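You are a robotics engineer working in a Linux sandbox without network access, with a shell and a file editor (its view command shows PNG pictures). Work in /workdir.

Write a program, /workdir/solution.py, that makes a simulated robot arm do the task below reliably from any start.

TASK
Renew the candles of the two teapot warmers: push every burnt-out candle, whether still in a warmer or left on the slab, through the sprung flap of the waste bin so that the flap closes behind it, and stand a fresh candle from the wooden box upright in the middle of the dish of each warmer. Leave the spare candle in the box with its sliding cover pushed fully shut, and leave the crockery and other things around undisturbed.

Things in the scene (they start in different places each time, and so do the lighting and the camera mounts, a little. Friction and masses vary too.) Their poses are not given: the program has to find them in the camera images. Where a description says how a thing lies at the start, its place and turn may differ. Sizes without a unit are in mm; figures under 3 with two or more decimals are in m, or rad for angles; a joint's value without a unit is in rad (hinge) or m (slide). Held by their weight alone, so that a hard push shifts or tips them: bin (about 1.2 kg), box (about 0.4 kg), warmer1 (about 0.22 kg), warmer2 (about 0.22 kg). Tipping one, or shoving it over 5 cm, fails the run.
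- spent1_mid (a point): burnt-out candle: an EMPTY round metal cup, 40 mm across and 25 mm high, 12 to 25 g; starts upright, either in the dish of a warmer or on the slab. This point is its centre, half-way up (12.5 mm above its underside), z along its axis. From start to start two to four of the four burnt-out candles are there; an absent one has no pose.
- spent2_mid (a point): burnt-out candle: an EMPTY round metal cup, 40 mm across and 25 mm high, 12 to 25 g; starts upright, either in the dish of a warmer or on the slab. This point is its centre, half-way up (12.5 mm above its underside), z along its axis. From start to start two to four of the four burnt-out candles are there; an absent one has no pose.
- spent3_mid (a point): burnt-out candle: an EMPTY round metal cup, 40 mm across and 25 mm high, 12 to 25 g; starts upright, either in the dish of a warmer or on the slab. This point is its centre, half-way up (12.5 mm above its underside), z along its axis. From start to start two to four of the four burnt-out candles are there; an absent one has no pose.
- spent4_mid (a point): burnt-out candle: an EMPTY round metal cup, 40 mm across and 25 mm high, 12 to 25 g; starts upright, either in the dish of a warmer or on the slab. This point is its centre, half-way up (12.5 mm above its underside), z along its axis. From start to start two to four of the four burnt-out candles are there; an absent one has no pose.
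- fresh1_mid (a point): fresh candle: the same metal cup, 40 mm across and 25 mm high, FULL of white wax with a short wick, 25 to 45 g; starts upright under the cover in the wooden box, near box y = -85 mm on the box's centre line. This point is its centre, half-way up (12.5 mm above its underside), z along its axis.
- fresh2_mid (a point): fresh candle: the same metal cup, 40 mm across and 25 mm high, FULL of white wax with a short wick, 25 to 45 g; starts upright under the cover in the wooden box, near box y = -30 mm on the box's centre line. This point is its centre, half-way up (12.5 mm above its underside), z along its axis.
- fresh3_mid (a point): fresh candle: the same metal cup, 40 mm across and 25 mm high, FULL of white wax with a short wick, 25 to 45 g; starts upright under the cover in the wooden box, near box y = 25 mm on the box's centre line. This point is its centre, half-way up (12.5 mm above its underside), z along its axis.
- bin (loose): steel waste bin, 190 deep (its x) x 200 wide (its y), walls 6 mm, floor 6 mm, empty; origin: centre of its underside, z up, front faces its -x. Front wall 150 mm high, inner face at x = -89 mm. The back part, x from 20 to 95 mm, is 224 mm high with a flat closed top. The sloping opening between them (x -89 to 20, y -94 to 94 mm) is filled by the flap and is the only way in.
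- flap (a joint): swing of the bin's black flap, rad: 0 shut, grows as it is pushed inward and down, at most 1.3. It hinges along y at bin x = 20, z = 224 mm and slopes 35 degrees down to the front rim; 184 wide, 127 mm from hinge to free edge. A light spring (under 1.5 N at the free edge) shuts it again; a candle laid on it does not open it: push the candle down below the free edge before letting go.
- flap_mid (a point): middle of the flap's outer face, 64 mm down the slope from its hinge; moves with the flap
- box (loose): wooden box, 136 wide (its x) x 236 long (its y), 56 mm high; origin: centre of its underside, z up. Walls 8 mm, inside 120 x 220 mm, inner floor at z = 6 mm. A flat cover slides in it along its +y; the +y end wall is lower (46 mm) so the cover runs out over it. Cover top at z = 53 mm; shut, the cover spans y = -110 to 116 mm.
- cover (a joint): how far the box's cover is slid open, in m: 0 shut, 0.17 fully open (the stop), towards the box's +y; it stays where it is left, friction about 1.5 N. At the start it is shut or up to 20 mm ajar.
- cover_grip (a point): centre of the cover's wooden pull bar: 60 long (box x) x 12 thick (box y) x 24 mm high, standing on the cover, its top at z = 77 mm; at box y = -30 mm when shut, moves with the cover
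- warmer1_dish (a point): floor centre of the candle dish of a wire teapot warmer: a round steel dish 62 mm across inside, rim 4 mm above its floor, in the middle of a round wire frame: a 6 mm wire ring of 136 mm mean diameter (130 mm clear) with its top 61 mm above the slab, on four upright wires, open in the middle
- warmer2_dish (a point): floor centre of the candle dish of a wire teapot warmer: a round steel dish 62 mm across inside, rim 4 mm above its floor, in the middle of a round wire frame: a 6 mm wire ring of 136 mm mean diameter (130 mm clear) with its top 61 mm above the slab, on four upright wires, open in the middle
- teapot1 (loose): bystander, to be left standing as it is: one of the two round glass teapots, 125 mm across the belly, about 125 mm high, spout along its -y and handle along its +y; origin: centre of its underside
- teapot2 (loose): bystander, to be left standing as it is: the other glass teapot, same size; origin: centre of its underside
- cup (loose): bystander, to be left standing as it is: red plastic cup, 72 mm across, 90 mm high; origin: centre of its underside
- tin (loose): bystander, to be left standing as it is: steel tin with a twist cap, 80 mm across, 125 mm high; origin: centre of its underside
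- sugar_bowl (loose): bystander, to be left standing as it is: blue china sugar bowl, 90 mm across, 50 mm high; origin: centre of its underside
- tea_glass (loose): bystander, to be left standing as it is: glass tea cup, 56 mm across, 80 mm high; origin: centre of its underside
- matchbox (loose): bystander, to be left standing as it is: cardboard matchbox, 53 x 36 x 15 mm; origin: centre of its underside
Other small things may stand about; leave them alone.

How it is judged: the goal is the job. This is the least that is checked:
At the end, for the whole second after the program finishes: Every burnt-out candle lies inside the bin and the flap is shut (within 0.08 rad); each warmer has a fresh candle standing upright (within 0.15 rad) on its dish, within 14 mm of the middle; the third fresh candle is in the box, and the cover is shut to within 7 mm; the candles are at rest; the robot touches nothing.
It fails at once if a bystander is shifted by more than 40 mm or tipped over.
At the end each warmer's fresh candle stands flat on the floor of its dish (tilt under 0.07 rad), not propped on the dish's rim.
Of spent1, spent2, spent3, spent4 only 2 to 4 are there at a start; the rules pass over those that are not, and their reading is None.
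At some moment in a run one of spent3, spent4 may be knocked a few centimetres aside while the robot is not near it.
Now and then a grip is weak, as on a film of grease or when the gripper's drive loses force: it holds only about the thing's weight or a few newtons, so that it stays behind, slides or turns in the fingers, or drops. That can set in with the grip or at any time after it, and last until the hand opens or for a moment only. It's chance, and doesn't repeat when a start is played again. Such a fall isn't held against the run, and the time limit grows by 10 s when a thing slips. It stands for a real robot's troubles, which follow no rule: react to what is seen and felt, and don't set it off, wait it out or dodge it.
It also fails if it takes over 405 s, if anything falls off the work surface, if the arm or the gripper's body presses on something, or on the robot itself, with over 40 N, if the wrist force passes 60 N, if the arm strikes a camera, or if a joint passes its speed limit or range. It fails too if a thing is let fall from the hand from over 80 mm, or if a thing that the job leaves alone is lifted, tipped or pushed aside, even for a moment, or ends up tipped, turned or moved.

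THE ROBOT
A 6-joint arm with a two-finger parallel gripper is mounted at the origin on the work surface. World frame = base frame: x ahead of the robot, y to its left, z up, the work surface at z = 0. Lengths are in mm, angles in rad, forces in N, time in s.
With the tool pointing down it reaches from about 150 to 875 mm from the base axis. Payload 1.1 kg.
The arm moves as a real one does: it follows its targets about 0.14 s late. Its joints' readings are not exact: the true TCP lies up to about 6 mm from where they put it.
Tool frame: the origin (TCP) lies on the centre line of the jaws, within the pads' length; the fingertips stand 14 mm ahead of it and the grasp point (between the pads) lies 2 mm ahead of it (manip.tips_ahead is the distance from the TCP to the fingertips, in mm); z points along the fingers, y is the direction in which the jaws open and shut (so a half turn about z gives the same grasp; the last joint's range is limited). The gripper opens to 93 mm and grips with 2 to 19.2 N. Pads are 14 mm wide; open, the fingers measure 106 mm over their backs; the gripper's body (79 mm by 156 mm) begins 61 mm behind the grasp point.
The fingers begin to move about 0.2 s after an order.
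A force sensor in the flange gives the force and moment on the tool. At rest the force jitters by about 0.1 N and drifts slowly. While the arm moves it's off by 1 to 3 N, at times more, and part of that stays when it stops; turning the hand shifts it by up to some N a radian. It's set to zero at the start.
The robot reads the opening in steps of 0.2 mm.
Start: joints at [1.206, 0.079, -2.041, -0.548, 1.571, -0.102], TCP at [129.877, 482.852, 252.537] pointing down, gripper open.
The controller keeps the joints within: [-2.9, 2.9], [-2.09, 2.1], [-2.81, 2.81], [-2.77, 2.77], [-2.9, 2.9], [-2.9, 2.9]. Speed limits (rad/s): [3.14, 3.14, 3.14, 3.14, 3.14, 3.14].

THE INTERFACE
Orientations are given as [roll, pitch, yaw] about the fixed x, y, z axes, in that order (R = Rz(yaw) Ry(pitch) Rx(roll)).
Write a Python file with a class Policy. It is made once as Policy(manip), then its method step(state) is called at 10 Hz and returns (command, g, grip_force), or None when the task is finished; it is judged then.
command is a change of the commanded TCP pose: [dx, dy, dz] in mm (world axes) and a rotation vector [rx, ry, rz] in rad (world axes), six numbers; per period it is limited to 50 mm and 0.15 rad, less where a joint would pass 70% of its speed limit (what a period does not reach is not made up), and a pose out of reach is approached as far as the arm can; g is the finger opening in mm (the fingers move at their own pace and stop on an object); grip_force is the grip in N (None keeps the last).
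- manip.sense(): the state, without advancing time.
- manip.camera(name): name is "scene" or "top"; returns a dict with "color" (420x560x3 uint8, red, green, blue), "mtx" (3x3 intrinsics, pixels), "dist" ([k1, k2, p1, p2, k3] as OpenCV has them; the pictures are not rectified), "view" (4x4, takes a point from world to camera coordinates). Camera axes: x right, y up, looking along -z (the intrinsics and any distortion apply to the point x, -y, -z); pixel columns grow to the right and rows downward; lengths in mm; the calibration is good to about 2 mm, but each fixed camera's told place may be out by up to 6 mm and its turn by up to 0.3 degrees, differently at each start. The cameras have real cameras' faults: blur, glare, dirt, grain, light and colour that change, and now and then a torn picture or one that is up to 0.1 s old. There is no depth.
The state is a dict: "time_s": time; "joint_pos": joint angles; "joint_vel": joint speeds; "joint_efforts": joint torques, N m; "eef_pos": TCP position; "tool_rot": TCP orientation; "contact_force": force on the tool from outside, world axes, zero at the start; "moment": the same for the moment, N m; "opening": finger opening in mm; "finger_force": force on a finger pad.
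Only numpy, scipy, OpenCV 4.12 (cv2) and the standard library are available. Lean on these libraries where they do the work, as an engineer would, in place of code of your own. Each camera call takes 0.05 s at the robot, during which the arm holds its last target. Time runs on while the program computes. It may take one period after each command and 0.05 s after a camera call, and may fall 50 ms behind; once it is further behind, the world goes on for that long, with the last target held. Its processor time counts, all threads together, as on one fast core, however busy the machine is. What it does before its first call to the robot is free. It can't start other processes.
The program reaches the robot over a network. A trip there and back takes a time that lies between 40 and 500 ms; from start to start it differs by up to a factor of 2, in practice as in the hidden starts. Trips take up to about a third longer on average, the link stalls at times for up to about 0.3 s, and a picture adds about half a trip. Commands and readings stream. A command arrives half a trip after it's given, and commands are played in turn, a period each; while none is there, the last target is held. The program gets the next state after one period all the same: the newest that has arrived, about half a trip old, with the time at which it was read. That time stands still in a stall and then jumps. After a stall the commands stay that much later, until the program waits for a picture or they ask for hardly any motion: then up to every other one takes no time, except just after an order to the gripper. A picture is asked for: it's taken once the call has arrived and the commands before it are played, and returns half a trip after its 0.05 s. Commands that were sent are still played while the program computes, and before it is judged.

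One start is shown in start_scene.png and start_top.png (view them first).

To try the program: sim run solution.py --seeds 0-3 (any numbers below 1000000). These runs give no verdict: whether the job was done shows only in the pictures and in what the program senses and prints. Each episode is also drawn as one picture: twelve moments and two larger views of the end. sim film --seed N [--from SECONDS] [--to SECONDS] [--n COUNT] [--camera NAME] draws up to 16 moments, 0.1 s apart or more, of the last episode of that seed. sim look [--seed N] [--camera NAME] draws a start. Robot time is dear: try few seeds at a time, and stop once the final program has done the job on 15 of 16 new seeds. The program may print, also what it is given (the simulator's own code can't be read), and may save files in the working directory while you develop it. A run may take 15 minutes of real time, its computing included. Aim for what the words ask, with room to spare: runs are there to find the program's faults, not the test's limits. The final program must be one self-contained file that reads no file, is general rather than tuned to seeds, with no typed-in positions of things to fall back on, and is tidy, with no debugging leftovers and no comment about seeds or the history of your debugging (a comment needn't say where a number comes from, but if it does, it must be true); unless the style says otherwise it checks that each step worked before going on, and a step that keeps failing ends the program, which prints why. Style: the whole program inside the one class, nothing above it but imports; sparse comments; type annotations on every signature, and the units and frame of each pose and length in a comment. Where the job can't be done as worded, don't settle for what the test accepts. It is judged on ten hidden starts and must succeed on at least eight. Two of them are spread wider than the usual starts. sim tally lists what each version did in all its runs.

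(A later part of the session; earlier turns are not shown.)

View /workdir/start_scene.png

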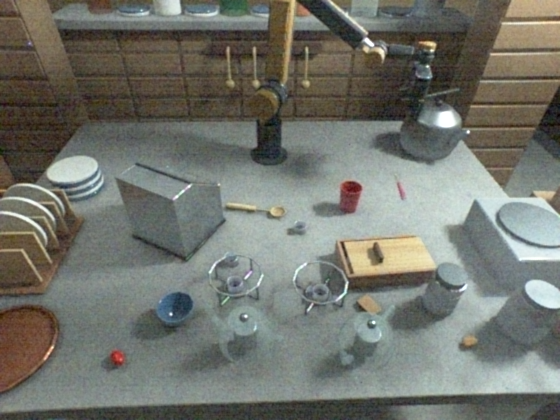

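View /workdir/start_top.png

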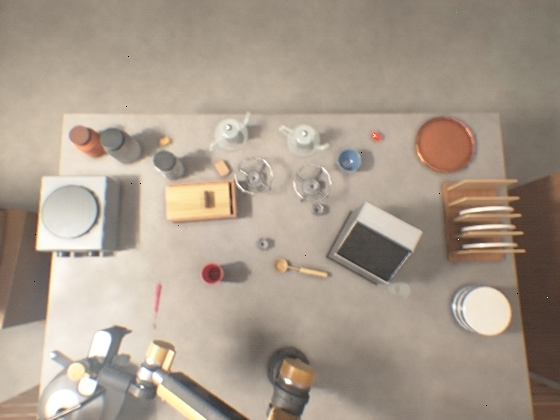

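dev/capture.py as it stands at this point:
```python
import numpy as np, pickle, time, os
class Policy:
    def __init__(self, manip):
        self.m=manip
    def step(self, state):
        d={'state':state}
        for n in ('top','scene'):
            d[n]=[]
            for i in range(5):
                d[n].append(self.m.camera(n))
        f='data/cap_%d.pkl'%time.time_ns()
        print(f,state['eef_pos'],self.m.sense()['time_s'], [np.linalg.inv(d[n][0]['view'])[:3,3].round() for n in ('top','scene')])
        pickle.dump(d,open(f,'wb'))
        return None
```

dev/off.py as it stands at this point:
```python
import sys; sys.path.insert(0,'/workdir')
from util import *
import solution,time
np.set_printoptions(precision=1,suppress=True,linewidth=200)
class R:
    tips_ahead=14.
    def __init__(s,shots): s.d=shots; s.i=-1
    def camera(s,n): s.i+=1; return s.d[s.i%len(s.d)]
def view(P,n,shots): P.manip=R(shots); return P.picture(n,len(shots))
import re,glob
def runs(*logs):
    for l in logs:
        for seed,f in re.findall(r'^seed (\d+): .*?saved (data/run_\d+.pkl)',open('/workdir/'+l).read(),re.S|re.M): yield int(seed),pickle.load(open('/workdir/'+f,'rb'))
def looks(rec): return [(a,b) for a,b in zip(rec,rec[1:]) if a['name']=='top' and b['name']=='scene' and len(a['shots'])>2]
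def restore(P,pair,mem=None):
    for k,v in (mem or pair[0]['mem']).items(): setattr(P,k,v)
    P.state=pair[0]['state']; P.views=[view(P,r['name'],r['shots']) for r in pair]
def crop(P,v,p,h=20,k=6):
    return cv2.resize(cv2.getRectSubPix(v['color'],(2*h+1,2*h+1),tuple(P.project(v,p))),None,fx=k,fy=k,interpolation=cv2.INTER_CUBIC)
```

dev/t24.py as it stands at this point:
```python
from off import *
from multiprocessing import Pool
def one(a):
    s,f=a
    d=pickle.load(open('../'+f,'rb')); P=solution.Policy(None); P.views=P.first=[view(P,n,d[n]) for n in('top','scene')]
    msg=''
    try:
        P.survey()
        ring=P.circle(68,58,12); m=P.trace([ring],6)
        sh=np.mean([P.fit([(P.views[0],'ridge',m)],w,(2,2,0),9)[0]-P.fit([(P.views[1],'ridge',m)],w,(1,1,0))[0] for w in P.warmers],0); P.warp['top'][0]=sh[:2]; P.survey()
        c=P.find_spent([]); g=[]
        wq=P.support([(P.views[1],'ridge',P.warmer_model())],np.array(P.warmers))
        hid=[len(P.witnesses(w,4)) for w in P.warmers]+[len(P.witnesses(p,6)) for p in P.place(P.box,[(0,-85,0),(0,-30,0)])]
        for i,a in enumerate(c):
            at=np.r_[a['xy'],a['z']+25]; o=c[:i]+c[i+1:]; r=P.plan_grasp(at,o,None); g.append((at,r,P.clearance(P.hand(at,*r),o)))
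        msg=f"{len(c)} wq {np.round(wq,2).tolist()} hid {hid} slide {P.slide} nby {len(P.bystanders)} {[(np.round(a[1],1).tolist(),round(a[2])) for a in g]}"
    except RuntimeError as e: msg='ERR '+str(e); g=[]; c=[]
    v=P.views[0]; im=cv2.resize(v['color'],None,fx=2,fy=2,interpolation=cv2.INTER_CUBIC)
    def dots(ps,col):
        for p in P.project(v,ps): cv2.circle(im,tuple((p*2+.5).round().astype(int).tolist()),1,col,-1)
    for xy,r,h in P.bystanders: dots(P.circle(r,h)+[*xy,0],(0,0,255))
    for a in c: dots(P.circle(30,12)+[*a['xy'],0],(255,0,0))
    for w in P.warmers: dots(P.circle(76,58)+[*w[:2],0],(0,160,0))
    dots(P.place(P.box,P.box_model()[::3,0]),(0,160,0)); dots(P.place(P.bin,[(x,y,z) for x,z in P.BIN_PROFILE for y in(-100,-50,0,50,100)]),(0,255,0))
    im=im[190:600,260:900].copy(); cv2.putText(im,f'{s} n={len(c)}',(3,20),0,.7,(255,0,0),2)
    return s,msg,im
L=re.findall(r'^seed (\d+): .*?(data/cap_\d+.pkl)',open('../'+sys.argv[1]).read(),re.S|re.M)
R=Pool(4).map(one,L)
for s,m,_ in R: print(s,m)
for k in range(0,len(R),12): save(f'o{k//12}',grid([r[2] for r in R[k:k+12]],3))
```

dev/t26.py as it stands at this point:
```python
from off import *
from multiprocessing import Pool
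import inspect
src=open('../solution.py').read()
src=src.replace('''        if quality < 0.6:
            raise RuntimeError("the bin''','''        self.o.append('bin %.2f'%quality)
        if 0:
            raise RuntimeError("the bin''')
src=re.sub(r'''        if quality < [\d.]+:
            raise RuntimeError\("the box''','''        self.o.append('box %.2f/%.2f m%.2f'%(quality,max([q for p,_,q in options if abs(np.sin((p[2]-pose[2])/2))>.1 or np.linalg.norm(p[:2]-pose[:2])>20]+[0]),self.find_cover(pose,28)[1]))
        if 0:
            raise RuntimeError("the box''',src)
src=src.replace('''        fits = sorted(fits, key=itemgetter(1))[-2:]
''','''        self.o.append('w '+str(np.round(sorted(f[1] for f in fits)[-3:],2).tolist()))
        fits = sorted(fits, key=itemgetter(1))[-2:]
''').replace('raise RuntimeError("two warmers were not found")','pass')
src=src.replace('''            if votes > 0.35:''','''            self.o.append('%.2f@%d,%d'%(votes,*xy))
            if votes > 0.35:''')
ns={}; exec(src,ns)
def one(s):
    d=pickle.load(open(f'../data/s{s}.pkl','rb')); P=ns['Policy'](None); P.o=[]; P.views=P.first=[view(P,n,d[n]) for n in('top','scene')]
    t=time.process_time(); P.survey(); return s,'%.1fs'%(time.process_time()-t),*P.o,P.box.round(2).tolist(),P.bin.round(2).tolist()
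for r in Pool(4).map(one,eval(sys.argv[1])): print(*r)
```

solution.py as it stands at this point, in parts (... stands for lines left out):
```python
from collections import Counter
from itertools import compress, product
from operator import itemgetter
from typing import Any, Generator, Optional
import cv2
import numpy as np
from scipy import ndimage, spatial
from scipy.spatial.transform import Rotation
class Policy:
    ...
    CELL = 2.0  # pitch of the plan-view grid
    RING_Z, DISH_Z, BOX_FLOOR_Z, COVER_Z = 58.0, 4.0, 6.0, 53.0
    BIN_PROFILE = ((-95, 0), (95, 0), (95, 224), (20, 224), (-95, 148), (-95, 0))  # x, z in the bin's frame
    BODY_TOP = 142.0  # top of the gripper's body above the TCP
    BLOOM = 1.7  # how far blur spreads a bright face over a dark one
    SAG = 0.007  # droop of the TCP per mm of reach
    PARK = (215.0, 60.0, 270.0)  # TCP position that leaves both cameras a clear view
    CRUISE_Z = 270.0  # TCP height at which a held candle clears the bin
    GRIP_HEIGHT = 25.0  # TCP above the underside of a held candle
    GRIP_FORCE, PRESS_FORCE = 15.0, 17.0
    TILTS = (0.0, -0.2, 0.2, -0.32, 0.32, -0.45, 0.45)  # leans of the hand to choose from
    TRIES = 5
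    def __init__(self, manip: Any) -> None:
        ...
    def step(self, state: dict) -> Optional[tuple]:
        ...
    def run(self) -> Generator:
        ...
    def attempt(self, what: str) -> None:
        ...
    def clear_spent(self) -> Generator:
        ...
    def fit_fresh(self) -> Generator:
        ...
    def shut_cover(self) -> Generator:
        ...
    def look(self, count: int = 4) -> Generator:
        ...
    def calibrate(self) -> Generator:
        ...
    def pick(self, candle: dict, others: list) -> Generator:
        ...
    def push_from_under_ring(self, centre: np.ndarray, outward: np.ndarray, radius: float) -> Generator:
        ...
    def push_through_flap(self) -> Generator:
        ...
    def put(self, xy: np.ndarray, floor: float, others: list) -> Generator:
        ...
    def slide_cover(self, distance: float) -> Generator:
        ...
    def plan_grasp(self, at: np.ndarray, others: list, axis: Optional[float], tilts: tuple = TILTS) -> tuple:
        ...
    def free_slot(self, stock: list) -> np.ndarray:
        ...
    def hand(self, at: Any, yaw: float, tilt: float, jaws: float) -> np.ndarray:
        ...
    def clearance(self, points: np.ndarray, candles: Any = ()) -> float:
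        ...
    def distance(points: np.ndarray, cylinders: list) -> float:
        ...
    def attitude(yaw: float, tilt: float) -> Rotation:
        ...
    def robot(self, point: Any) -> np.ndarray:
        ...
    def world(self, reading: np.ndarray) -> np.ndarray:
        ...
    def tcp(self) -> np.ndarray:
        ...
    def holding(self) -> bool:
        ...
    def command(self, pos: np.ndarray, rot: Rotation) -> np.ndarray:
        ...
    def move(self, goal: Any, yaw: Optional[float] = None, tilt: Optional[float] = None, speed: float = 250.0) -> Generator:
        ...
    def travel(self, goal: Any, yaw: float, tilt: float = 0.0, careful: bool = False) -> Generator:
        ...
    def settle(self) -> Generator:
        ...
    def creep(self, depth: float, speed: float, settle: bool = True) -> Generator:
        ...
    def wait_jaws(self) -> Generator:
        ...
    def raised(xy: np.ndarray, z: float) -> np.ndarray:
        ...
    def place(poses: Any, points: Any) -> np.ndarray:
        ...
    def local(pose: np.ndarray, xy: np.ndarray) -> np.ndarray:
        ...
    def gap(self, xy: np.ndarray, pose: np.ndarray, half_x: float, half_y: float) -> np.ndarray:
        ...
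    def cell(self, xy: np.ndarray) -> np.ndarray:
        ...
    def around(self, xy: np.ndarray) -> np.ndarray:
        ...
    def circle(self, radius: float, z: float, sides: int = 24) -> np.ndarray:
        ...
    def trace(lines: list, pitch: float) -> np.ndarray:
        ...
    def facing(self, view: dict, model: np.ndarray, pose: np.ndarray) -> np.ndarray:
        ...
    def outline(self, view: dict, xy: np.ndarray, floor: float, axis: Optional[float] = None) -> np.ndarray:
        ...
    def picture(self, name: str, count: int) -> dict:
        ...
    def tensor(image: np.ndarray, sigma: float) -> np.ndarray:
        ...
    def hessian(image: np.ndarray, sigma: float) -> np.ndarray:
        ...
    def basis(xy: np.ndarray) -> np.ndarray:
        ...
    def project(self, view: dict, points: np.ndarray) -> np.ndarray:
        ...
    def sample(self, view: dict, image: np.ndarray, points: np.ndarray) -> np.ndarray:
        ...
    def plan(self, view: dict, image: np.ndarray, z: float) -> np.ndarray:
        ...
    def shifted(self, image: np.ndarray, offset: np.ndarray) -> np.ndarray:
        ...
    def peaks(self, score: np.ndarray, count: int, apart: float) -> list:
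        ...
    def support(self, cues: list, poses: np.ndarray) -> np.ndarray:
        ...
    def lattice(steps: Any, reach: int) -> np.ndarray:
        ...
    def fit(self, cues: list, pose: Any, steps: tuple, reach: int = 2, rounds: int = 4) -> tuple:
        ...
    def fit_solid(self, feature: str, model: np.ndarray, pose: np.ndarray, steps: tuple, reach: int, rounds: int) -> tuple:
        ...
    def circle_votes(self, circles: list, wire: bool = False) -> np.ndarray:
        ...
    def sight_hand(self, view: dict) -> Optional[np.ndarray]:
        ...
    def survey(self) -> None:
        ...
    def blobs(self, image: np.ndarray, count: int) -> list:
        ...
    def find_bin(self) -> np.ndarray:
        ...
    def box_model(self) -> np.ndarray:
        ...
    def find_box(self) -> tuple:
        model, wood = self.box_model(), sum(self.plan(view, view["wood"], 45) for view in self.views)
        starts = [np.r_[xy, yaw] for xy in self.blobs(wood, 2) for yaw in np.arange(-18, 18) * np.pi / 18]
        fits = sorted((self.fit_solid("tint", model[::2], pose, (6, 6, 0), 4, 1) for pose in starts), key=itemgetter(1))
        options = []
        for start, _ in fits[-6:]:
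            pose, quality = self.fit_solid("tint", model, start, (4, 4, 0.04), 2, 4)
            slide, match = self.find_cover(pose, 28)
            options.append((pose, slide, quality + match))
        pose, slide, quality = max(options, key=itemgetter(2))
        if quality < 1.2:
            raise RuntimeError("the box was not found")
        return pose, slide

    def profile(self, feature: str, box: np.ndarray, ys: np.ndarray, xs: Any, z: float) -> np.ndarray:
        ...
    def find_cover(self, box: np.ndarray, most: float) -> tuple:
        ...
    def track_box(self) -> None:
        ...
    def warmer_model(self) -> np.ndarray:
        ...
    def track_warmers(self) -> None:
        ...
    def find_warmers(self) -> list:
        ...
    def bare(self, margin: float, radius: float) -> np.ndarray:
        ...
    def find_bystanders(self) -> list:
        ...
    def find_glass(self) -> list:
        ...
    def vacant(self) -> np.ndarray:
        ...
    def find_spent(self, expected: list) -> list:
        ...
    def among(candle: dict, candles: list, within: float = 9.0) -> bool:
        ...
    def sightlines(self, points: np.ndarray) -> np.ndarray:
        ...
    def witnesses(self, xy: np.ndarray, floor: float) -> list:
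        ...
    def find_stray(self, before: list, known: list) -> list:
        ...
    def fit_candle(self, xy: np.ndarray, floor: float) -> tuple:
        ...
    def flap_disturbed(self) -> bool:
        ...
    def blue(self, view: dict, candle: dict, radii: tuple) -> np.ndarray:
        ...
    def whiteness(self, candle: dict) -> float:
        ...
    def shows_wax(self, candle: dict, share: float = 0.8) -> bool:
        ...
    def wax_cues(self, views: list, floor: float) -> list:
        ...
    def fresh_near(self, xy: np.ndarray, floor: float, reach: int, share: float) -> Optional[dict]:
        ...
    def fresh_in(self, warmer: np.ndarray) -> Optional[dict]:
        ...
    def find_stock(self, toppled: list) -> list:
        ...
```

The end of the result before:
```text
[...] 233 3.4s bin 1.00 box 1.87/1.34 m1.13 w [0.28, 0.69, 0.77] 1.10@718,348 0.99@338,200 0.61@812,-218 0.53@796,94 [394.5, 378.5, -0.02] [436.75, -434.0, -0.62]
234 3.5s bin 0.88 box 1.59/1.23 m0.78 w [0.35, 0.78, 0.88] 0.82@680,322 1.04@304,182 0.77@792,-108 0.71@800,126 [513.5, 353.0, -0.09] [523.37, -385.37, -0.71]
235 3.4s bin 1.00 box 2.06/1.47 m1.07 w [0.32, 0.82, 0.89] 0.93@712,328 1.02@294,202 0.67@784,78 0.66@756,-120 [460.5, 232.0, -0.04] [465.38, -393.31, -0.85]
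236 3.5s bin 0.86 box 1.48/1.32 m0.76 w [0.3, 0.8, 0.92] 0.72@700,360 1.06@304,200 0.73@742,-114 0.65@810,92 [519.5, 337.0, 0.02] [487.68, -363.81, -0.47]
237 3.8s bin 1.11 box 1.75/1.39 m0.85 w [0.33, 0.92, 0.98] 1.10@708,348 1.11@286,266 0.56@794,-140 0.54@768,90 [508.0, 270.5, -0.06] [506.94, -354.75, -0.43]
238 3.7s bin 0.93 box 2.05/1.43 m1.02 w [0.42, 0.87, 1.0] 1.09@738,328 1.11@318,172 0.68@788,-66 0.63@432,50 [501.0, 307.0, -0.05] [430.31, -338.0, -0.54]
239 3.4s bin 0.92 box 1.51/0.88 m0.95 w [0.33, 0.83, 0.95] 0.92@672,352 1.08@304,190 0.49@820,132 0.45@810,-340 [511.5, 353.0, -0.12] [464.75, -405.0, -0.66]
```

```bash
cd /workdir; sim run dev/capture.py --seeds 240-299 > cap3.log 2>&1; cd dev; python3 - <<'E'
import re,shutil
for s,f in re.findall(r'^seed (\d+): .*?(data/cap_\d+.pkl)',open('../cap3.log').read(),re.S|re.M): shutil.move('../'+f,f'../data/s{s}.pkl')
E
OMP_NUM_THREADS=1 python3 t26.py 'range(240,300)'
cat > t27.py <<'E'
from off import *
ims=[]
for s,xy in((201,(800,-94)),(205,(790,120)),(209,(784,98)),(11,(800,100)),(13,(772,-98)),(233,(796,94)),(239,(820,132)),(238,(800,100))):
    d=pickle.load(open(f'../data/s{s}.pkl','rb')); P=solution.Policy(None); P.views=P.first=[view(P,n,d[n]) for n in('top','scene')]
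    ims.append(np.hstack([crop(P,v,np.r_[xy,70],45,5) for v in P.views]))
save('o0',grid(ims,2))
E
python3 t27.py
```

View /workdir/pics/o0.png

```text
240 3.1s bin 0.97 box 1.86/1.49 m0.92 w [0.28, 0.73, 0.97] 1.10@734,318 1.06@312,248 0.67@766,92 0.64@784,-92 [477.0, 168.0, 0.05] [474.44, -386.5, -0.65]
241 3.2s bin 0.78 box 1.29/0.88 m0.78 w [0.24, 0.48, 0.67] 0.95@728,366 0.90@298,204 0.61@808,-92 0.59@810,108 [442.5, 367.0, 0.02] [384.31, -427.25, -0.63]
242 3.2s bin 0.97 box 2.20/1.22 m1.13 w [0.37, 0.91, 0.97] 1.10@748,392 1.03@320,190 0.71@810,158 0.71@862,-140 [446.5, 342.5, 0.03] [360.0, -401.44, -0.83]
243 3.2s bin 1.00 box 1.56/1.08 m0.79 w [0.26, 0.8, 0.89] 0.99@722,344 1.09@322,226 0.60@826,10 0.57@418,120 [465.5, 354.0, 0.08] [465.06, -351.62, -0.35]
244 3.1s bin 0.87 box 1.37/1.13 m0.75 w [0.2, 0.7, 0.72] 0.88@802,-148 0.99@340,246 0.66@780,124 0.44@438,-26 [492.0, 316.5, -0.09] [487.56, -367.5, -0.51]
245 3.2s bin 0.95 box 2.22/1.19 m1.35 w [0.3, 0.62, 1.02] 1.07@682,318 1.00@318,240 0.76@744,-90 0.66@774,142 [489.5, 201.5, -0.04] [500.62, -410.62, -0.81]
246 3.3s bin 1.00 box 2.17/1.23 m1.33 w [0.28, 0.81, 0.89] 0.88@744,346 1.02@298,208 0.63@818,-64 0.61@830,146 [573.0, 339.0, 0.11] [490.81, -402.75, -0.48]
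247 3.1s bin 1.09 box 1.40/1.04 m0.81 w [0.46, 0.94, 0.98] 1.02@736,318 1.12@288,176 0.62@848,184 0.54@850,-146 [539.5, 275.0, 0.09] [567.69, -303.88, -0.56]
248 3.6s bin 0.90 box 1.63/0.85 m0.92 w [0.24, 0.74, 0.82] 0.98@698,336 1.05@348,220 0.72@824,-140 0.60@792,40 [500.0, 297.0, 0.04] [478.81, -358.31, -0.43]
249 3.5s bin 0.98 box 1.66/1.39 m0.85 w [0.25, 0.76, 0.87] 1.05@708,348 1.03@334,238 0.72@738,-142 0.63@798,58 [498.5, 384.5, -0.03] [497.25, -427.75, -0.87]
250 3.1s bin 1.12 box 1.89/1.43 m0.87 w [0.25, 0.88, 0.98] 1.06@730,368 1.05@278,236 0.74@808,-168 0.66@818,60 [412.5, 303.5, 0.0] [522.87, -265.5, -0.77]
251 3.1s bin 1.01 box 2.09/1.55 m1.02 w [0.37, 0.81, 0.9] 1.10@724,356 1.07@308,188 0.67@794,100 0.66@770,-90 [455.0, 310.0, -0.08] [472.25, -425.75, -0.67]
252 3.2s bin 0.93 box 2.14/1.46 m1.02 w [0.34, 0.73, 0.94] 1.00@714,388 1.05@306,218 0.73@800,-110 0.68@750,100 [505.5, 319.0, -0.07] [506.62, -407.87, -0.57]
253 3.2s bin 1.06 box 1.90/0.54 m1.10 w [0.26, 0.79, 0.82] 1.05@656,340 1.04@300,212 0.65@768,88 0.61@784,-110 [450.5, 369.0, -0.06] [479.19, -411.25, -0.48]
254 3.3s bin 1.06 box 1.64/1.16 m0.97 w [0.35, 0.72, 0.91] 1.05@686,320 1.03@294,224 0.75@796,124 0.64@800,-124 [544.0, 331.0, 0.05] [565.25, -408.5, -0.79]
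255 3.1s bin 1.10 box 2.08/1.40 m1.15 w [0.34, 0.78, 0.9] 0.87@728,356 1.07@334,208 0.79@864,-20 0.61@846,130 [554.0, 280.5, 0.09] [541.44, -337.5, -0.55]
256 3.3s bin 1.00 box 2.39/1.54 m1.33 w [0.34, 1.0, 1.01] 0.96@724,384 1.09@344,198 0.78@814,-154 0.65@820,124 [482.0, 357.0, 0.09] [512.87, -426.75, -0.62]
257 3.3s bin 0.85 box 2.54/1.52 m1.51 w [0.29, 0.72, 0.82] 0.93@732,392 1.03@320,234 0.74@806,-94 0.65@784,112 [477.0, 245.0, 0.02] [513.69, -326.25, -0.34]
258 3.2s bin 1.04 box 1.81/0.87 m0.92 w [0.24, 0.73, 0.95] 1.09@712,352 1.03@260,184 0.58@832,-44 0.55@776,120 [391.5, 291.0, 0.02] [425.62, -398.5, -0.84]
259 3.1s bin 1.01 box 2.63/1.39 m1.57 w [0.27, 0.78, 0.88] 1.09@706,318 1.06@294,248 0.74@796,-132 0.66@800,150 [458.0, 257.5, 0.03] [499.56, -370.0, -0.5]
260 3.2s bin 0.93 box 2.52/1.50 m1.54 w [0.23, 0.88, 0.88] 1.00@726,390 1.08@330,210 0.79@776,-116 0.67@762,104 [481.5, 181.0, 0.01] [478.25, -400.31, -0.85]
261 3.2s bin 1.11 box 2.17/1.37 m1.22 w [0.26, 0.86, 0.88] 1.04@730,352 0.97@322,236 0.75@814,-146 0.63@824,116 [463.0, 240.5, 0.05] [510.12, -284.37, -0.8]
262 3.2s bin 0.86 box 1.92/1.45 m0.97 w [0.29, 0.88, 0.93] 1.06@688,332 1.09@300,242 0.71@760,-64 0.59@786,136 [480.5, 376.0, 0.01] [486.81, -420.31, -0.42]
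263 3.2s bin 0.87 box 1.38/1.30 m0.45 w [0.32, 0.86, 1.07] 1.06@694,328 1.00@318,252 0.68@772,122 0.59@784,-116 [524.5, 292.5, -0.03] [522.19, -431.62, -0.53]
264 3.1s bin 1.03 box 2.51/1.26 m1.64 w [0.26, 0.83, 0.94] 0.93@728,342 1.12@332,198 0.76@834,-154 0.71@822,90 [578.0, 343.5, 0.09] [462.12, -362.06, -0.88]
265 3.2s bin 1.17 box 2.11/1.41 m1.10 w [0.37, 0.88, 1.12] 1.08@704,348 1.03@346,212 0.76@820,-158 0.69@810,76 [516.5, 192.0, -0.01] [540.68, -381.18, -0.46]
266 3.5s bin 0.90 box 2.19/1.51 m1.15 w [0.28, 0.92, 0.93] 1.08@742,338 1.00@318,188 0.65@786,90 0.63@774,-134 [482.0, 282.0, 0.07] [544.5, -375.25, -0.78]
267 3.2s bin 0.94 box 1.33/1.16 m0.65 w [0.26, 0.83, 0.84] 1.07@706,370 1.01@296,178 0.63@842,-140 0.51@766,90 [477.0, 334.0, 0.1] [493.0, -429.06, -0.89]
268 3.2s bin 1.03 box 2.11/1.17 m1.26 w [0.3, 0.79, 1.01] 1.10@734,326 1.06@298,216 0.64@770,-110 0.53@798,140 [479.0, 224.0, -0.09] [506.25, -434.75, -0.56]
269 3.1s bin 0.93 box 1.72/1.38 m0.73 w [0.3, 0.9, 0.94] 0.91@716,394 1.08@300,232 0.82@820,-144 0.76@818,82 [548.0, 314.0, -0.0] [587.19, -272.88, -0.38]
270 3.1s bin 0.96 box 2.10/1.58 m0.92 w [0.31, 0.78, 0.89] 1.06@702,382 1.07@296,248 0.71@802,-120 0.61@826,132 [484.0, 292.0, -0.05] [483.62, -388.37, -0.74]
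271 3.1s bin 0.95 box 2.06/1.46 m1.12 w [0.34, 0.91, 1.2] 1.02@746,388 1.01@332,196 0.77@836,138 0.66@782,-70 [491.0, 240.0, -0.04] [486.25, -324.0, -0.76]
272 3.1s bin 0.83 box 2.10/1.15 m1.20 w [0.31, 0.88, 0.91] 1.05@688,332 1.07@280,256 0.71@808,-118 0.65@748,70 [415.5, 185.0, 0.11] [504.31, -429.56, -0.49]
273 3.2s bin 0.87 box 1.41/1.28 m0.85 w [0.25, 0.69, 0.82] 0.86@738,360 1.00@304,194 0.65@792,-96 0.62@776,94 [563.0, 303.0, 3.12] [365.43, -374.06, -0.37]
274 3.2s bin 0.82 box 1.52/1.09 m0.89 w [0.33, 0.82, 0.93] 1.01@694,324 1.09@300,268 0.72@802,-64 0.58@754,136 [502.0, 324.5, 0.04] [528.93, -436.93, -0.39]
275 3.2s bin 0.33 box 1.89/1.37 m0.94 w [0.41, 0.8, 0.9] 1.08@710,344 0.92@320,232 0.77@786,130 0.73@822,-114 [472.0, 397.0, -0.05] [574.88, -601.75, 0.11]
276 3.1s bin 0.89 box 2.44/1.53 m1.48 w [0.37, 0.77, 0.9] 1.04@718,378 1.02@352,204 0.74@794,-78 0.66@812,116 [486.0, 385.5, 0.09] [518.69, -386.62, -0.39]
277 3.4s bin 0.87 box 2.32/1.43 m1.37 w [0.26, 0.88, 0.95] 1.07@754,334 0.99@332,282 0.67@846,2 0.59@856,220 [533.0, 262.5, -0.1] [572.87, -316.12, -0.87]
278 3.5s bin 0.97 box 2.17/0.89 m1.44 w [0.36, 0.88, 1.02] 0.94@720,312 1.08@282,232 0.69@802,-136 0.62@806,134 [550.5, 403.5, 0.09] [537.31, -399.25, -0.54]
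279 3.4s bin 1.10 box 2.03/1.42 m0.93 w [0.35, 0.94, 1.1] 1.11@744,380 1.01@314,242 0.68@826,-174 0.67@786,152 [559.0, 210.0, -0.12] [369.38, -321.56, -0.8]
280 3.0s bin 0.98 box 2.03/1.43 m1.09 w [0.24, 0.86, 0.88] 0.88@746,352 1.10@314,278 0.68@802,94 0.67@824,-118 [515.0, 325.0, -0.06] [567.44, -351.88, -0.44]
281 3.1s bin 0.93 box 1.89/1.36 m0.90 w [0.33, 0.83, 1.1] 0.97@720,356 1.05@306,240 0.72@786,-132 0.70@774,90 [503.0, 363.0, -0.12] [496.5, -425.62, -0.62]
282 3.2s bin 0.95 box 2.14/1.47 m1.04 w [0.28, 0.8, 0.95] 0.97@738,382 0.99@266,214 0.67@806,-84 0.61@858,128 [412.5, 335.0, -0.0] [535.06, -367.0, -0.47]
283 3.1s bin 1.08 box 1.94/1.27 m0.80 w [0.46, 0.88, 0.91] 0.96@726,312 1.04@288,234 0.65@782,134 0.63@434,10 [505.0, 303.5, -0.03] [504.62, -395.25, -0.91]
284 3.1s bin 0.90 box 1.96/1.58 m1.07 w [0.37, 0.93, 0.99] 1.07@734,342 1.05@298,246 0.70@814,-156 0.65@788,110 [441.5, 377.5, 0.02] [493.06, -437.93, -0.34]
285 3.1s bin 0.80 box 1.30/1.05 m0.63 w [0.36, 0.89, 1.0] 0.83@742,384 0.94@338,238 0.69@822,-114 0.60@824,96 [490.5, 304.0, 0.06] [460.87, -357.75, -0.88]
286 3.2s bin 1.10 box 2.48/1.68 m1.41 w [0.33, 0.97, 0.98] 0.96@678,314 1.10@296,226 0.75@780,86 0.66@790,-84 [491.0, 338.5, -0.06] [525.12, -406.37, -0.73]
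287 3.2s bin 1.03 box 2.17/1.51 m1.20 w [0.29, 0.92, 0.94] 1.09@728,364 1.07@340,224 0.75@816,-84 0.66@794,104 [479.5, 373.5, 0.03] [522.81, -397.62, -0.48]
288 3.4s bin 1.01 box 2.44/1.55 m1.43 w [0.32, 0.71, 0.99] 0.85@708,330 1.11@336,262 0.65@760,-100 0.62@800,156 [524.5, 360.5, -0.06] [537.68, -413.68, -0.37]
289 3.4s bin 0.98 box 1.93/1.36 m1.03 w [0.38, 1.0, 1.02] 0.90@710,392 1.06@294,246 0.78@780,-110 0.73@798,60 [533.0, 328.5, -0.1] [483.62, -389.87, -0.78]
290 3.1s bin 0.97 box 2.15/1.41 m1.25 w [0.3, 0.8, 1.05] 0.92@706,356 1.17@302,232 0.67@802,98 0.60@788,-136 [546.5, 328.0, -0.08] [553.88, -431.44, -0.84]
291 2.9s bin 1.06 box 2.54/1.55 m1.43 w [0.33, 0.85, 1.02] 0.84@758,472 1.07@314,216 0.74@822,-52 0.71@828,128 [591.0, 307.0, -0.12] [474.0, -300.12, -0.89]
292 3.3s bin 1.00 box 2.14/1.37 m1.09 w [0.26, 0.89, 0.89] 0.96@718,348 1.11@304,214 0.80@794,-126 0.69@784,140 [516.0, 381.5, 0.01] [442.68, -413.06, -0.39]
293 3.4s bin 1.11 box 2.07/1.33 m1.27 w [0.33, 0.86, 1.03] 1.08@720,348 1.04@298,214 0.71@754,138 0.67@806,-72 [474.5, 366.0, -0.03] [427.5, -394.5, -0.78]
294 3.2s bin 0.79 box 1.88/1.23 m1.03 w [0.31, 0.73, 0.83] 0.90@668,384 1.06@296,272 0.65@784,108 0.64@788,-82 [473.0, 337.0, -0.04] [561.75, -421.0, -0.7]
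295 3.1s bin 0.90 box 1.71/1.24 m1.02 w [0.29, 0.91, 1.0] 1.08@718,372 1.00@324,236 0.59@824,-102 0.55@818,-318 [580.5, 257.0, 0.05] [522.44, -418.12, -0.35]
296 3.5s bin 0.86 box 2.56/1.49 m1.40 w [0.28, 0.73, 0.9] 1.04@724,348 1.05@290,176 0.73@802,106 0.68@778,-114 [504.0, 297.0, 0.03] [489.12, -425.87, -0.82]
297 3.3s bin 1.05 box 1.95/1.34 m1.08 w [0.34, 0.79, 0.9] 1.06@742,342 1.04@260,260 0.55@854,-36 0.48@872,188 [408.5, 246.5, -0.02] [549.12, -299.5, -0.73]
298 3.0s bin 0.94 box 2.04/1.22 m1.26 w [0.26, 0.62, 0.93] 0.86@760,420 1.05@306,214 0.77@836,-142 0.71@854,150 [602.0, 337.5, -0.04] [546.56, -402.0, -0.34]
299 3.1s bin 0.97 box 2.04/1.35 m1.10 w [0.3, 0.74, 0.9] 0.85@696,402 1.10@324,214 0.79@808,-138 0.69@828,88 [498.0, 372.0, -0.09] [510.56, -268.93, -0.47]
```

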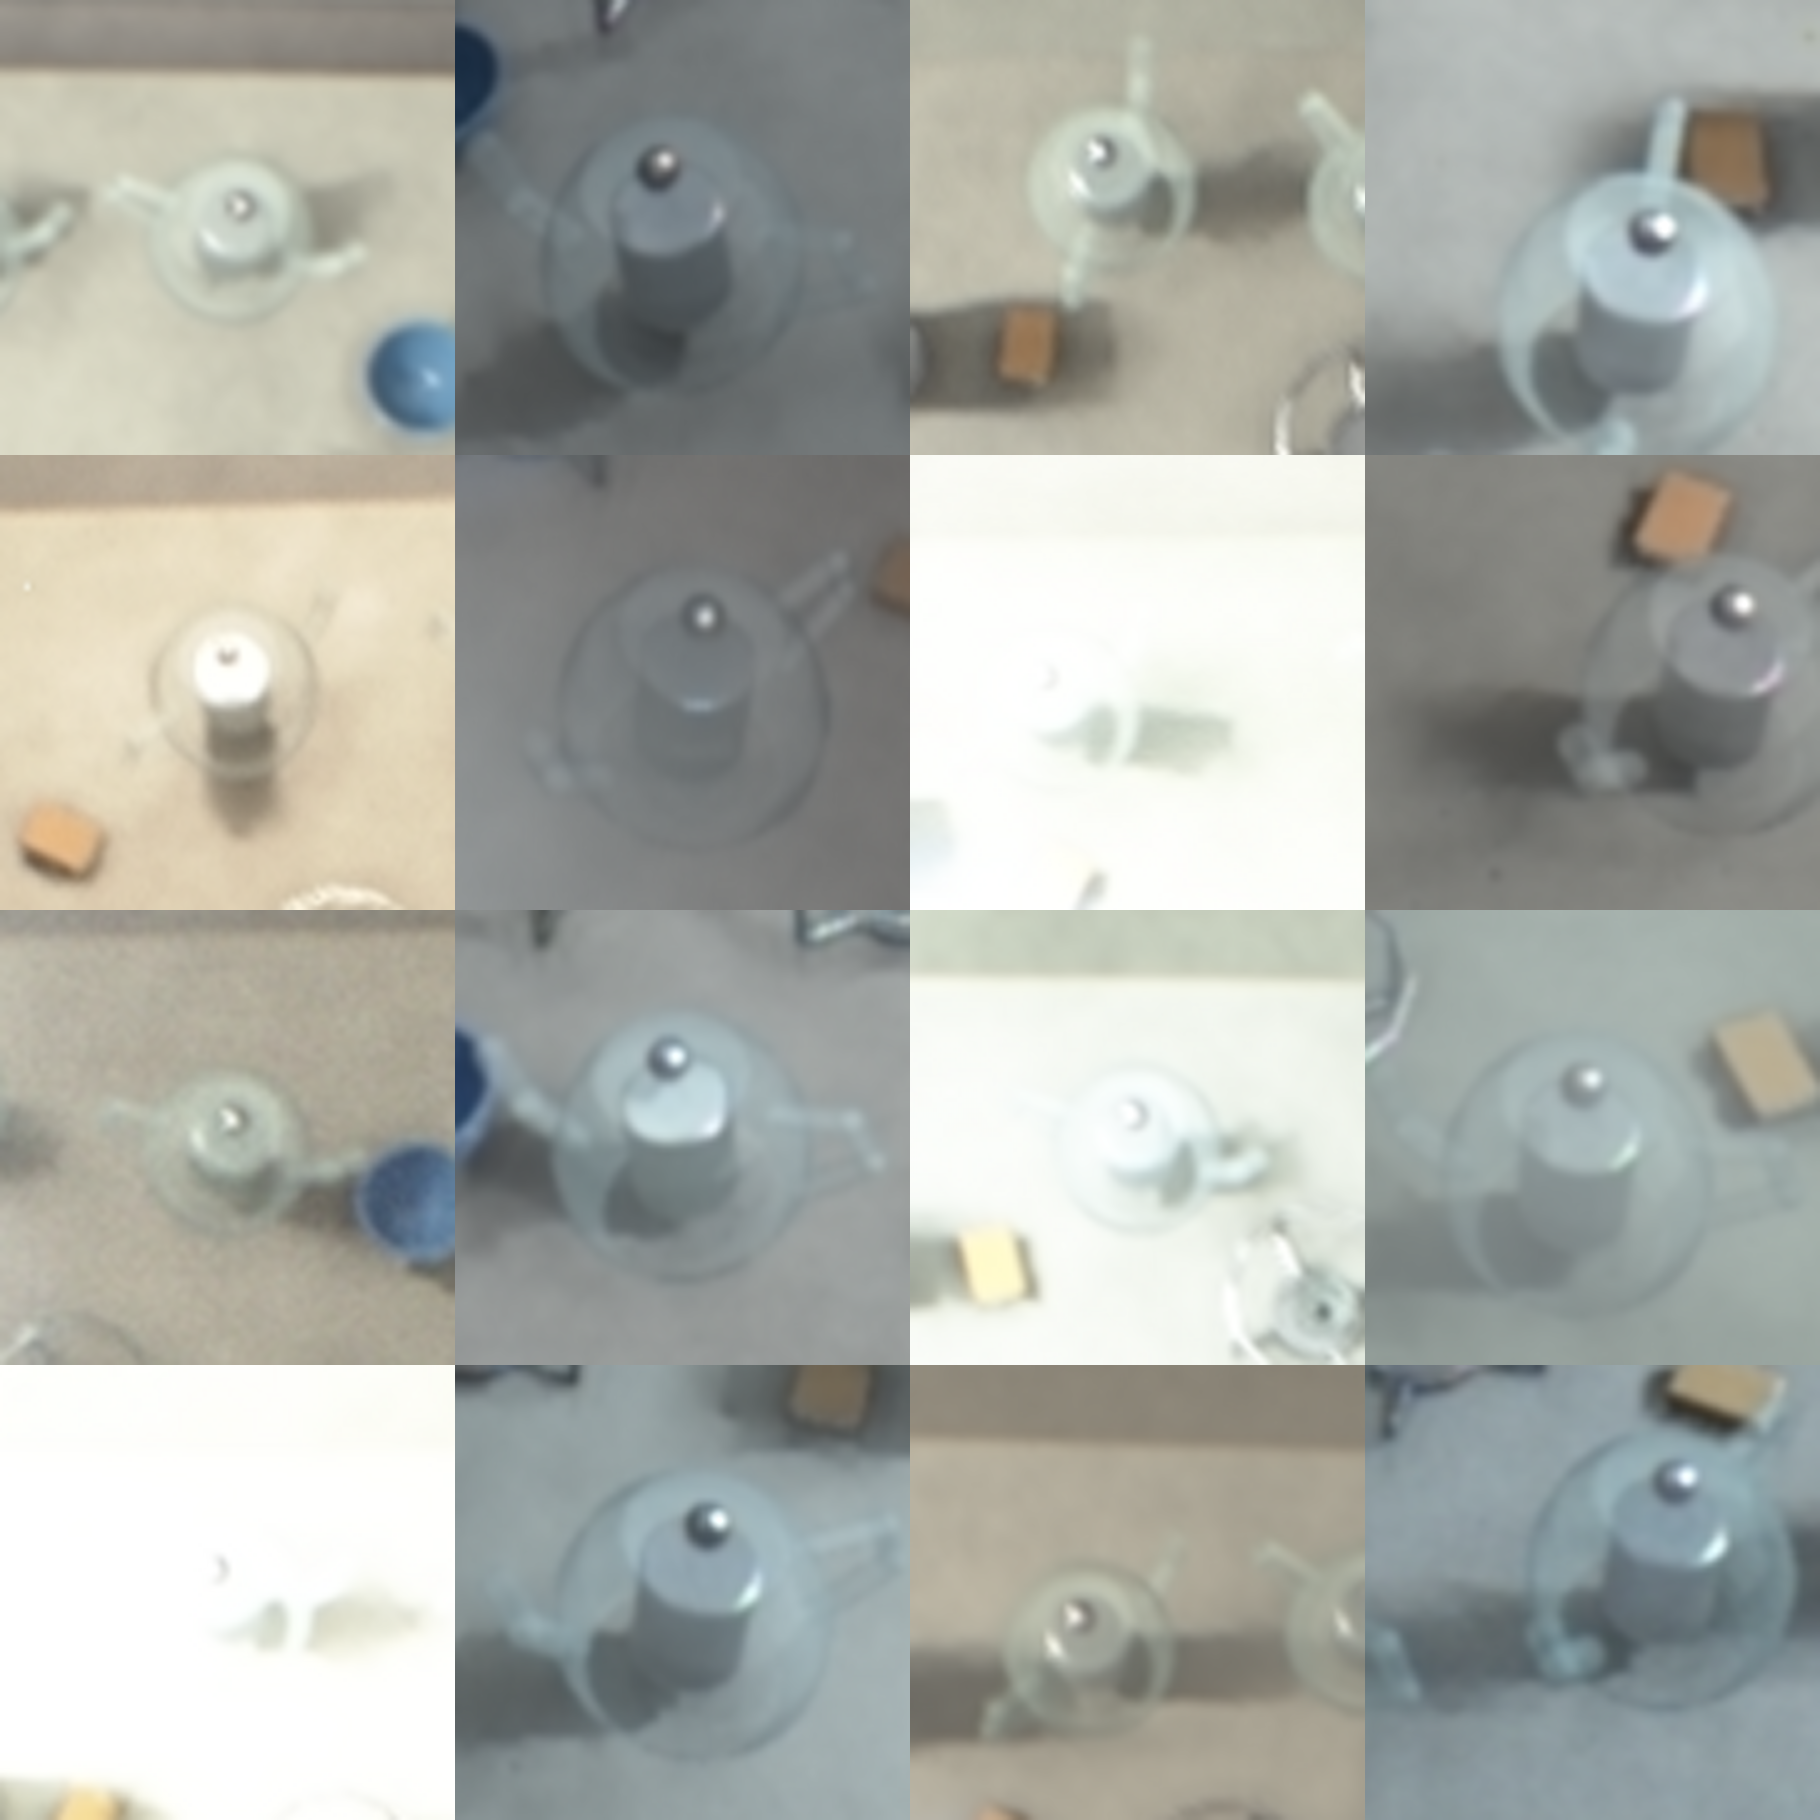

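```bash
cd /workdir/dev; cat > t28.py <<'E'
from off import *
from multiprocessing import Pool
from scipy.spatial.transform import Rotation
def ball(P,v,xy,r,z,k=1):
    R=Rotation.align_vectors([v['eye']-[*xy,z]],[[0,0,1]])[0]
    return P.trace([R.apply(P.circle(r,0))*[1,1,k]+[0,0,z]],max(r/5,2))
def one(s):
    d=pickle.load(open(f'../data/s{s}.pkl','rb')); P=solution.Policy(None); P.views=P.first=[view(P,n,d[n]) for n in('top','scene')]
    P.survey(); v=P.views[1]; v['faint']=P.tensor(v['grey']*5,1.1); o=[]
    for xy,r,h in P.bystanders:
        if r==64:
            p,q=P.fit([(v,'faint',ball(P,v,xy,9,119))],[*xy,0],(2,2,0),5,3)
            b=max((P.fit([(v,'faint',ball(P,v,xy,r,z,k))],p,(0,1,0),2,1)[1],r,z,k) for r in(60,62,64) for z in range(44,66,2) for k in(.6,.7,.8,.9,1))
            kn=max((P.fit([(v,'faint',ball(P,v,xy,r,119))],p,(1,1,0),2,1)[1],r) for r in(7,8,9,10,11))
            inf=max((P.fit([(v,'faint',P.trace([P.circle(r,z)],5))],p,(0,1,0),1,1)[1],r,z) for r in range(24,32) for z in range(90,110,2))
            o.append(np.round([*(p[:2]-xy),*b,*kn,*inf],2).tolist())
    return s,o
for r in Pool(4).map(one,[0,1,2,3,4,5,6,7,201,202,204,206]): print(*r)
E
OMP_NUM_THREADS=1 python3 t28.py
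```

```bash
cd /workdir/dev; cat > t29.py <<'E'
from off import *
from multiprocessing import Pool
src=open('../solution.py').read().replace('raise RuntimeError("the box was not found")','pass'); ns={}; exec(src,ns)
def one(s):
    d=pickle.load(open(f'../data/s{s}.pkl','rb')); P=ns['Policy'](None); P.views=P.first=[view(P,n,d[n]) for n in('top','scene')]
    box,sl=P.find_box()
    if abs(box[2])>1.5: box[2]-=np.pi*np.sign(box[2])
    ends=[[(x,y,z) for y,z in((-36,53),(-24,53),(-24,77),(-36,77),(-36,53))] for x in(-30,30)]
    bar=P.trace(ends+[[(-30,y,z),(30,y,z)] for y in(-36,-24) for z in(53,77)],4)
    o=[]
    for b in(box,box+[0,0,np.pi]):
        m=P.find_cover(b,28); at=np.r_[P.place(b,[(0,10,0)])[0,:2],b[2]]; qs=[]
        for v in P.views:
            poses=P.raised(P.place(b,[(x,y,0) for x in(-6,-3,0,3,6) for y in np.arange(-10,28,1.)])[:,:2],b[2])
            qs.append(P.support([(v,'edge',P.facing(v,bar,at))],poses).max())
        o.append((m[1],*qs))
    return s,np.round(o[0],2),np.round(np.subtract(*o),2)
R=Pool(4).map(one,[*range(16),*range(200,300)])
np.set_printoptions(precision=2)
for k in range(3): print(k,*[(r[0],r[1],r[2]) for r in sorted(R,key=lambda r:r[2][k])[:8]],sep='\n  ')
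print(sorted(round(float(r[2]@[.5,1,2]),2) for r in R)[:10])
E
OMP_NUM_THREADS=1 python3 t29.py
```

```text
0 [[-4.0, -3.5, 1.22, 64.0, 54.0, 1.0, 1.41, 11.0, 1.01, 24.0, 94.0], [-1.0, -4.5, 0.84, 60.0, 62.0, 0.7, 1.77, 11.0, 0.92, 28.0, 94.0]]
1 [[7.5, -2.5, 1.07, 60.0, 60.0, 1.0, 2.11, 11.0, 0.79, 25.0, 90.0], [12.0, -8.0, 1.03, 62.0, 56.0, 0.8, 1.69, 11.0, 0.82, 31.0, 108.0]]
2 [[-1.0, -2.5, 0.99, 60.0, 54.0, 1.0, 1.69, 11.0, 1.05, 25.0, 98.0], [-2.5, -1.5, 1.14, 60.0, 48.0, 1.0, 1.4, 11.0, 1.15, 28.0, 92.0]]
3 [[2.5, -2.0, 0.96, 60.0, 60.0, 0.8, 1.78, 11.0, 1.1, 28.0, 92.0], [2.5, -2.0, 1.16, 64.0, 52.0, 0.9, 1.45, 11.0, 1.16, 24.0, 94.0]]
4 [[4.5, -6.0, 0.86, 62.0, 48.0, 1.0, 1.7, 11.0, 1.11, 28.0, 94.0], [4.5, -6.5, 1.06, 60.0, 44.0, 1.0, 1.74, 11.0, 0.72, 31.0, 102.0]]
5 [[3.0, -2.0, 1.09, 60.0, 54.0, 0.9, 2.08, 11.0, 1.31, 25.0, 92.0], [4.0, -1.0, 0.93, 60.0, 44.0, 1.0, 2.0, 11.0, 1.28, 27.0, 96.0]]
6 [[8.0, -1.5, 1.24, 62.0, 60.0, 0.9, 1.73, 10.0, 1.95, 25.0, 92.0], [7.0, -3.0, 1.13, 62.0, 50.0, 1.0, 1.76, 10.0, 1.0, 25.0, 90.0]]
7 [[1.0, -4.5, 0.79, 60.0, 46.0, 1.0, 1.74, 11.0, 1.08, 25.0, 96.0], [0.5, -2.5, 1.12, 64.0, 54.0, 1.0, 1.48, 11.0, 1.29, 28.0, 94.0]]
201 [[3.5, -6.0, 0.84, 64.0, 52.0, 0.9, 1.64, 11.0, 0.89, 28.0, 96.0], [8.0, -4.5, 0.82, 64.0, 54.0, 1.0, 1.61, 11.0, 0.8, 31.0, 102.0]]
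202 [[5.0, -4.0, 1.34, 62.0, 50.0, 1.0, 1.61, 11.0, 1.11, 26.0, 94.0], [4.5, -4.0, 1.08, 62.0, 52.0, 1.0, 1.57, 11.0, 0.89, 24.0, 90.0]]
204 [[1.0, -2.5, 1.12, 64.0, 52.0, 0.9, 1.69, 11.0, 0.89, 31.0, 104.0], [5.0, -3.5, 0.91, 62.0, 46.0, 0.9, 1.72, 11.0, 0.83, 27.0, 96.0]]
206 [[4.0, -6.0, 0.87, 60.0, 54.0, 1.0, 1.74, 11.0, 0.97, 27.0, 96.0], [4.5, -5.5, 1.04, 64.0, 54.0, 1.0, 1.73, 11.0, 0.99, 31.0, 104.0]]
```

```text
0
  (273, array([-0.21,  0.63,  0.09]), array([-1.06, -0.27, -0.47]))
  (203, array([0.33, 0.95, 0.73]), array([-0.21,  0.33,  0.33]))
  (1, array([0.65, 1.14, 0.9 ]), array([0.  , 0.8 , 1.06]))
  (227, array([0.54, 0.85, 0.82]), array([0.05, 0.68, 0.76]))
  (263, array([0.45, 0.77, 0.8 ]), array([0.1 , 0.67, 0.87]))
  (267, array([0.65, 0.7 , 0.64]), array([0.14, 0.68, 0.74]))
  (218, array([0.76, 0.86, 0.85]), array([0.18, 0.75, 0.62]))
  (285, array([0.63, 0.37, 0.62]), array([0.25, 0.32, 0.73]))
1
  (273, array([-0.21,  0.63,  0.09]), array([-1.06, -0.27, -0.47]))
  (283, array([0.8 , 0.69, 0.87]), array([0.58, 0.02, 0.44]))
  (249, array([0.85, 0.81, 0.67]), array([0.87, 0.11, 0.22]))
  (206, array([1.25, 0.71, 0.71]), array([0.91, 0.12, 0.24]))
  (13, array([1.19, 0.69, 0.96]), array([0.82, 0.13, 0.35]))
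  (279, array([0.93, 0.7 , 0.97]), array([0.52, 0.16, 0.94]))
  (213, array([0.67, 0.78, 0.61]), array([0.42, 0.21, 0.36]))
  (222, array([1.17, 0.71, 0.86]), array([1.07, 0.21, 0.35]))
2
  (273, array([-0.21,  0.63,  0.09]), array([-1.06, -0.27, -0.47]))
  (244, array([0.75, 0.71, 0.55]), array([0.37, 0.34, 0.09]))
  (252, array([1.02, 0.71, 0.7 ]), array([0.84, 0.41, 0.13]))
  (226, array([1.03, 0.9 , 0.88]), array([0.62, 0.37, 0.14]))
  (271, array([1.12, 0.65, 0.8 ]), array([0.62, 0.38, 0.14]))
  (296, array([1.4 , 0.79, 0.65]), array([1.21, 0.32, 0.16]))
  (243, array([0.79, 0.94, 0.61]), array([0.82, 0.46, 0.17]))
  (254, array([0.97, 0.93, 0.66]), array([1.05, 0.23, 0.21]))
[-1.74, 0.71, 0.89, 0.96, 0.97, 0.99, 1.05, 1.06, 1.09, 1.14]
```

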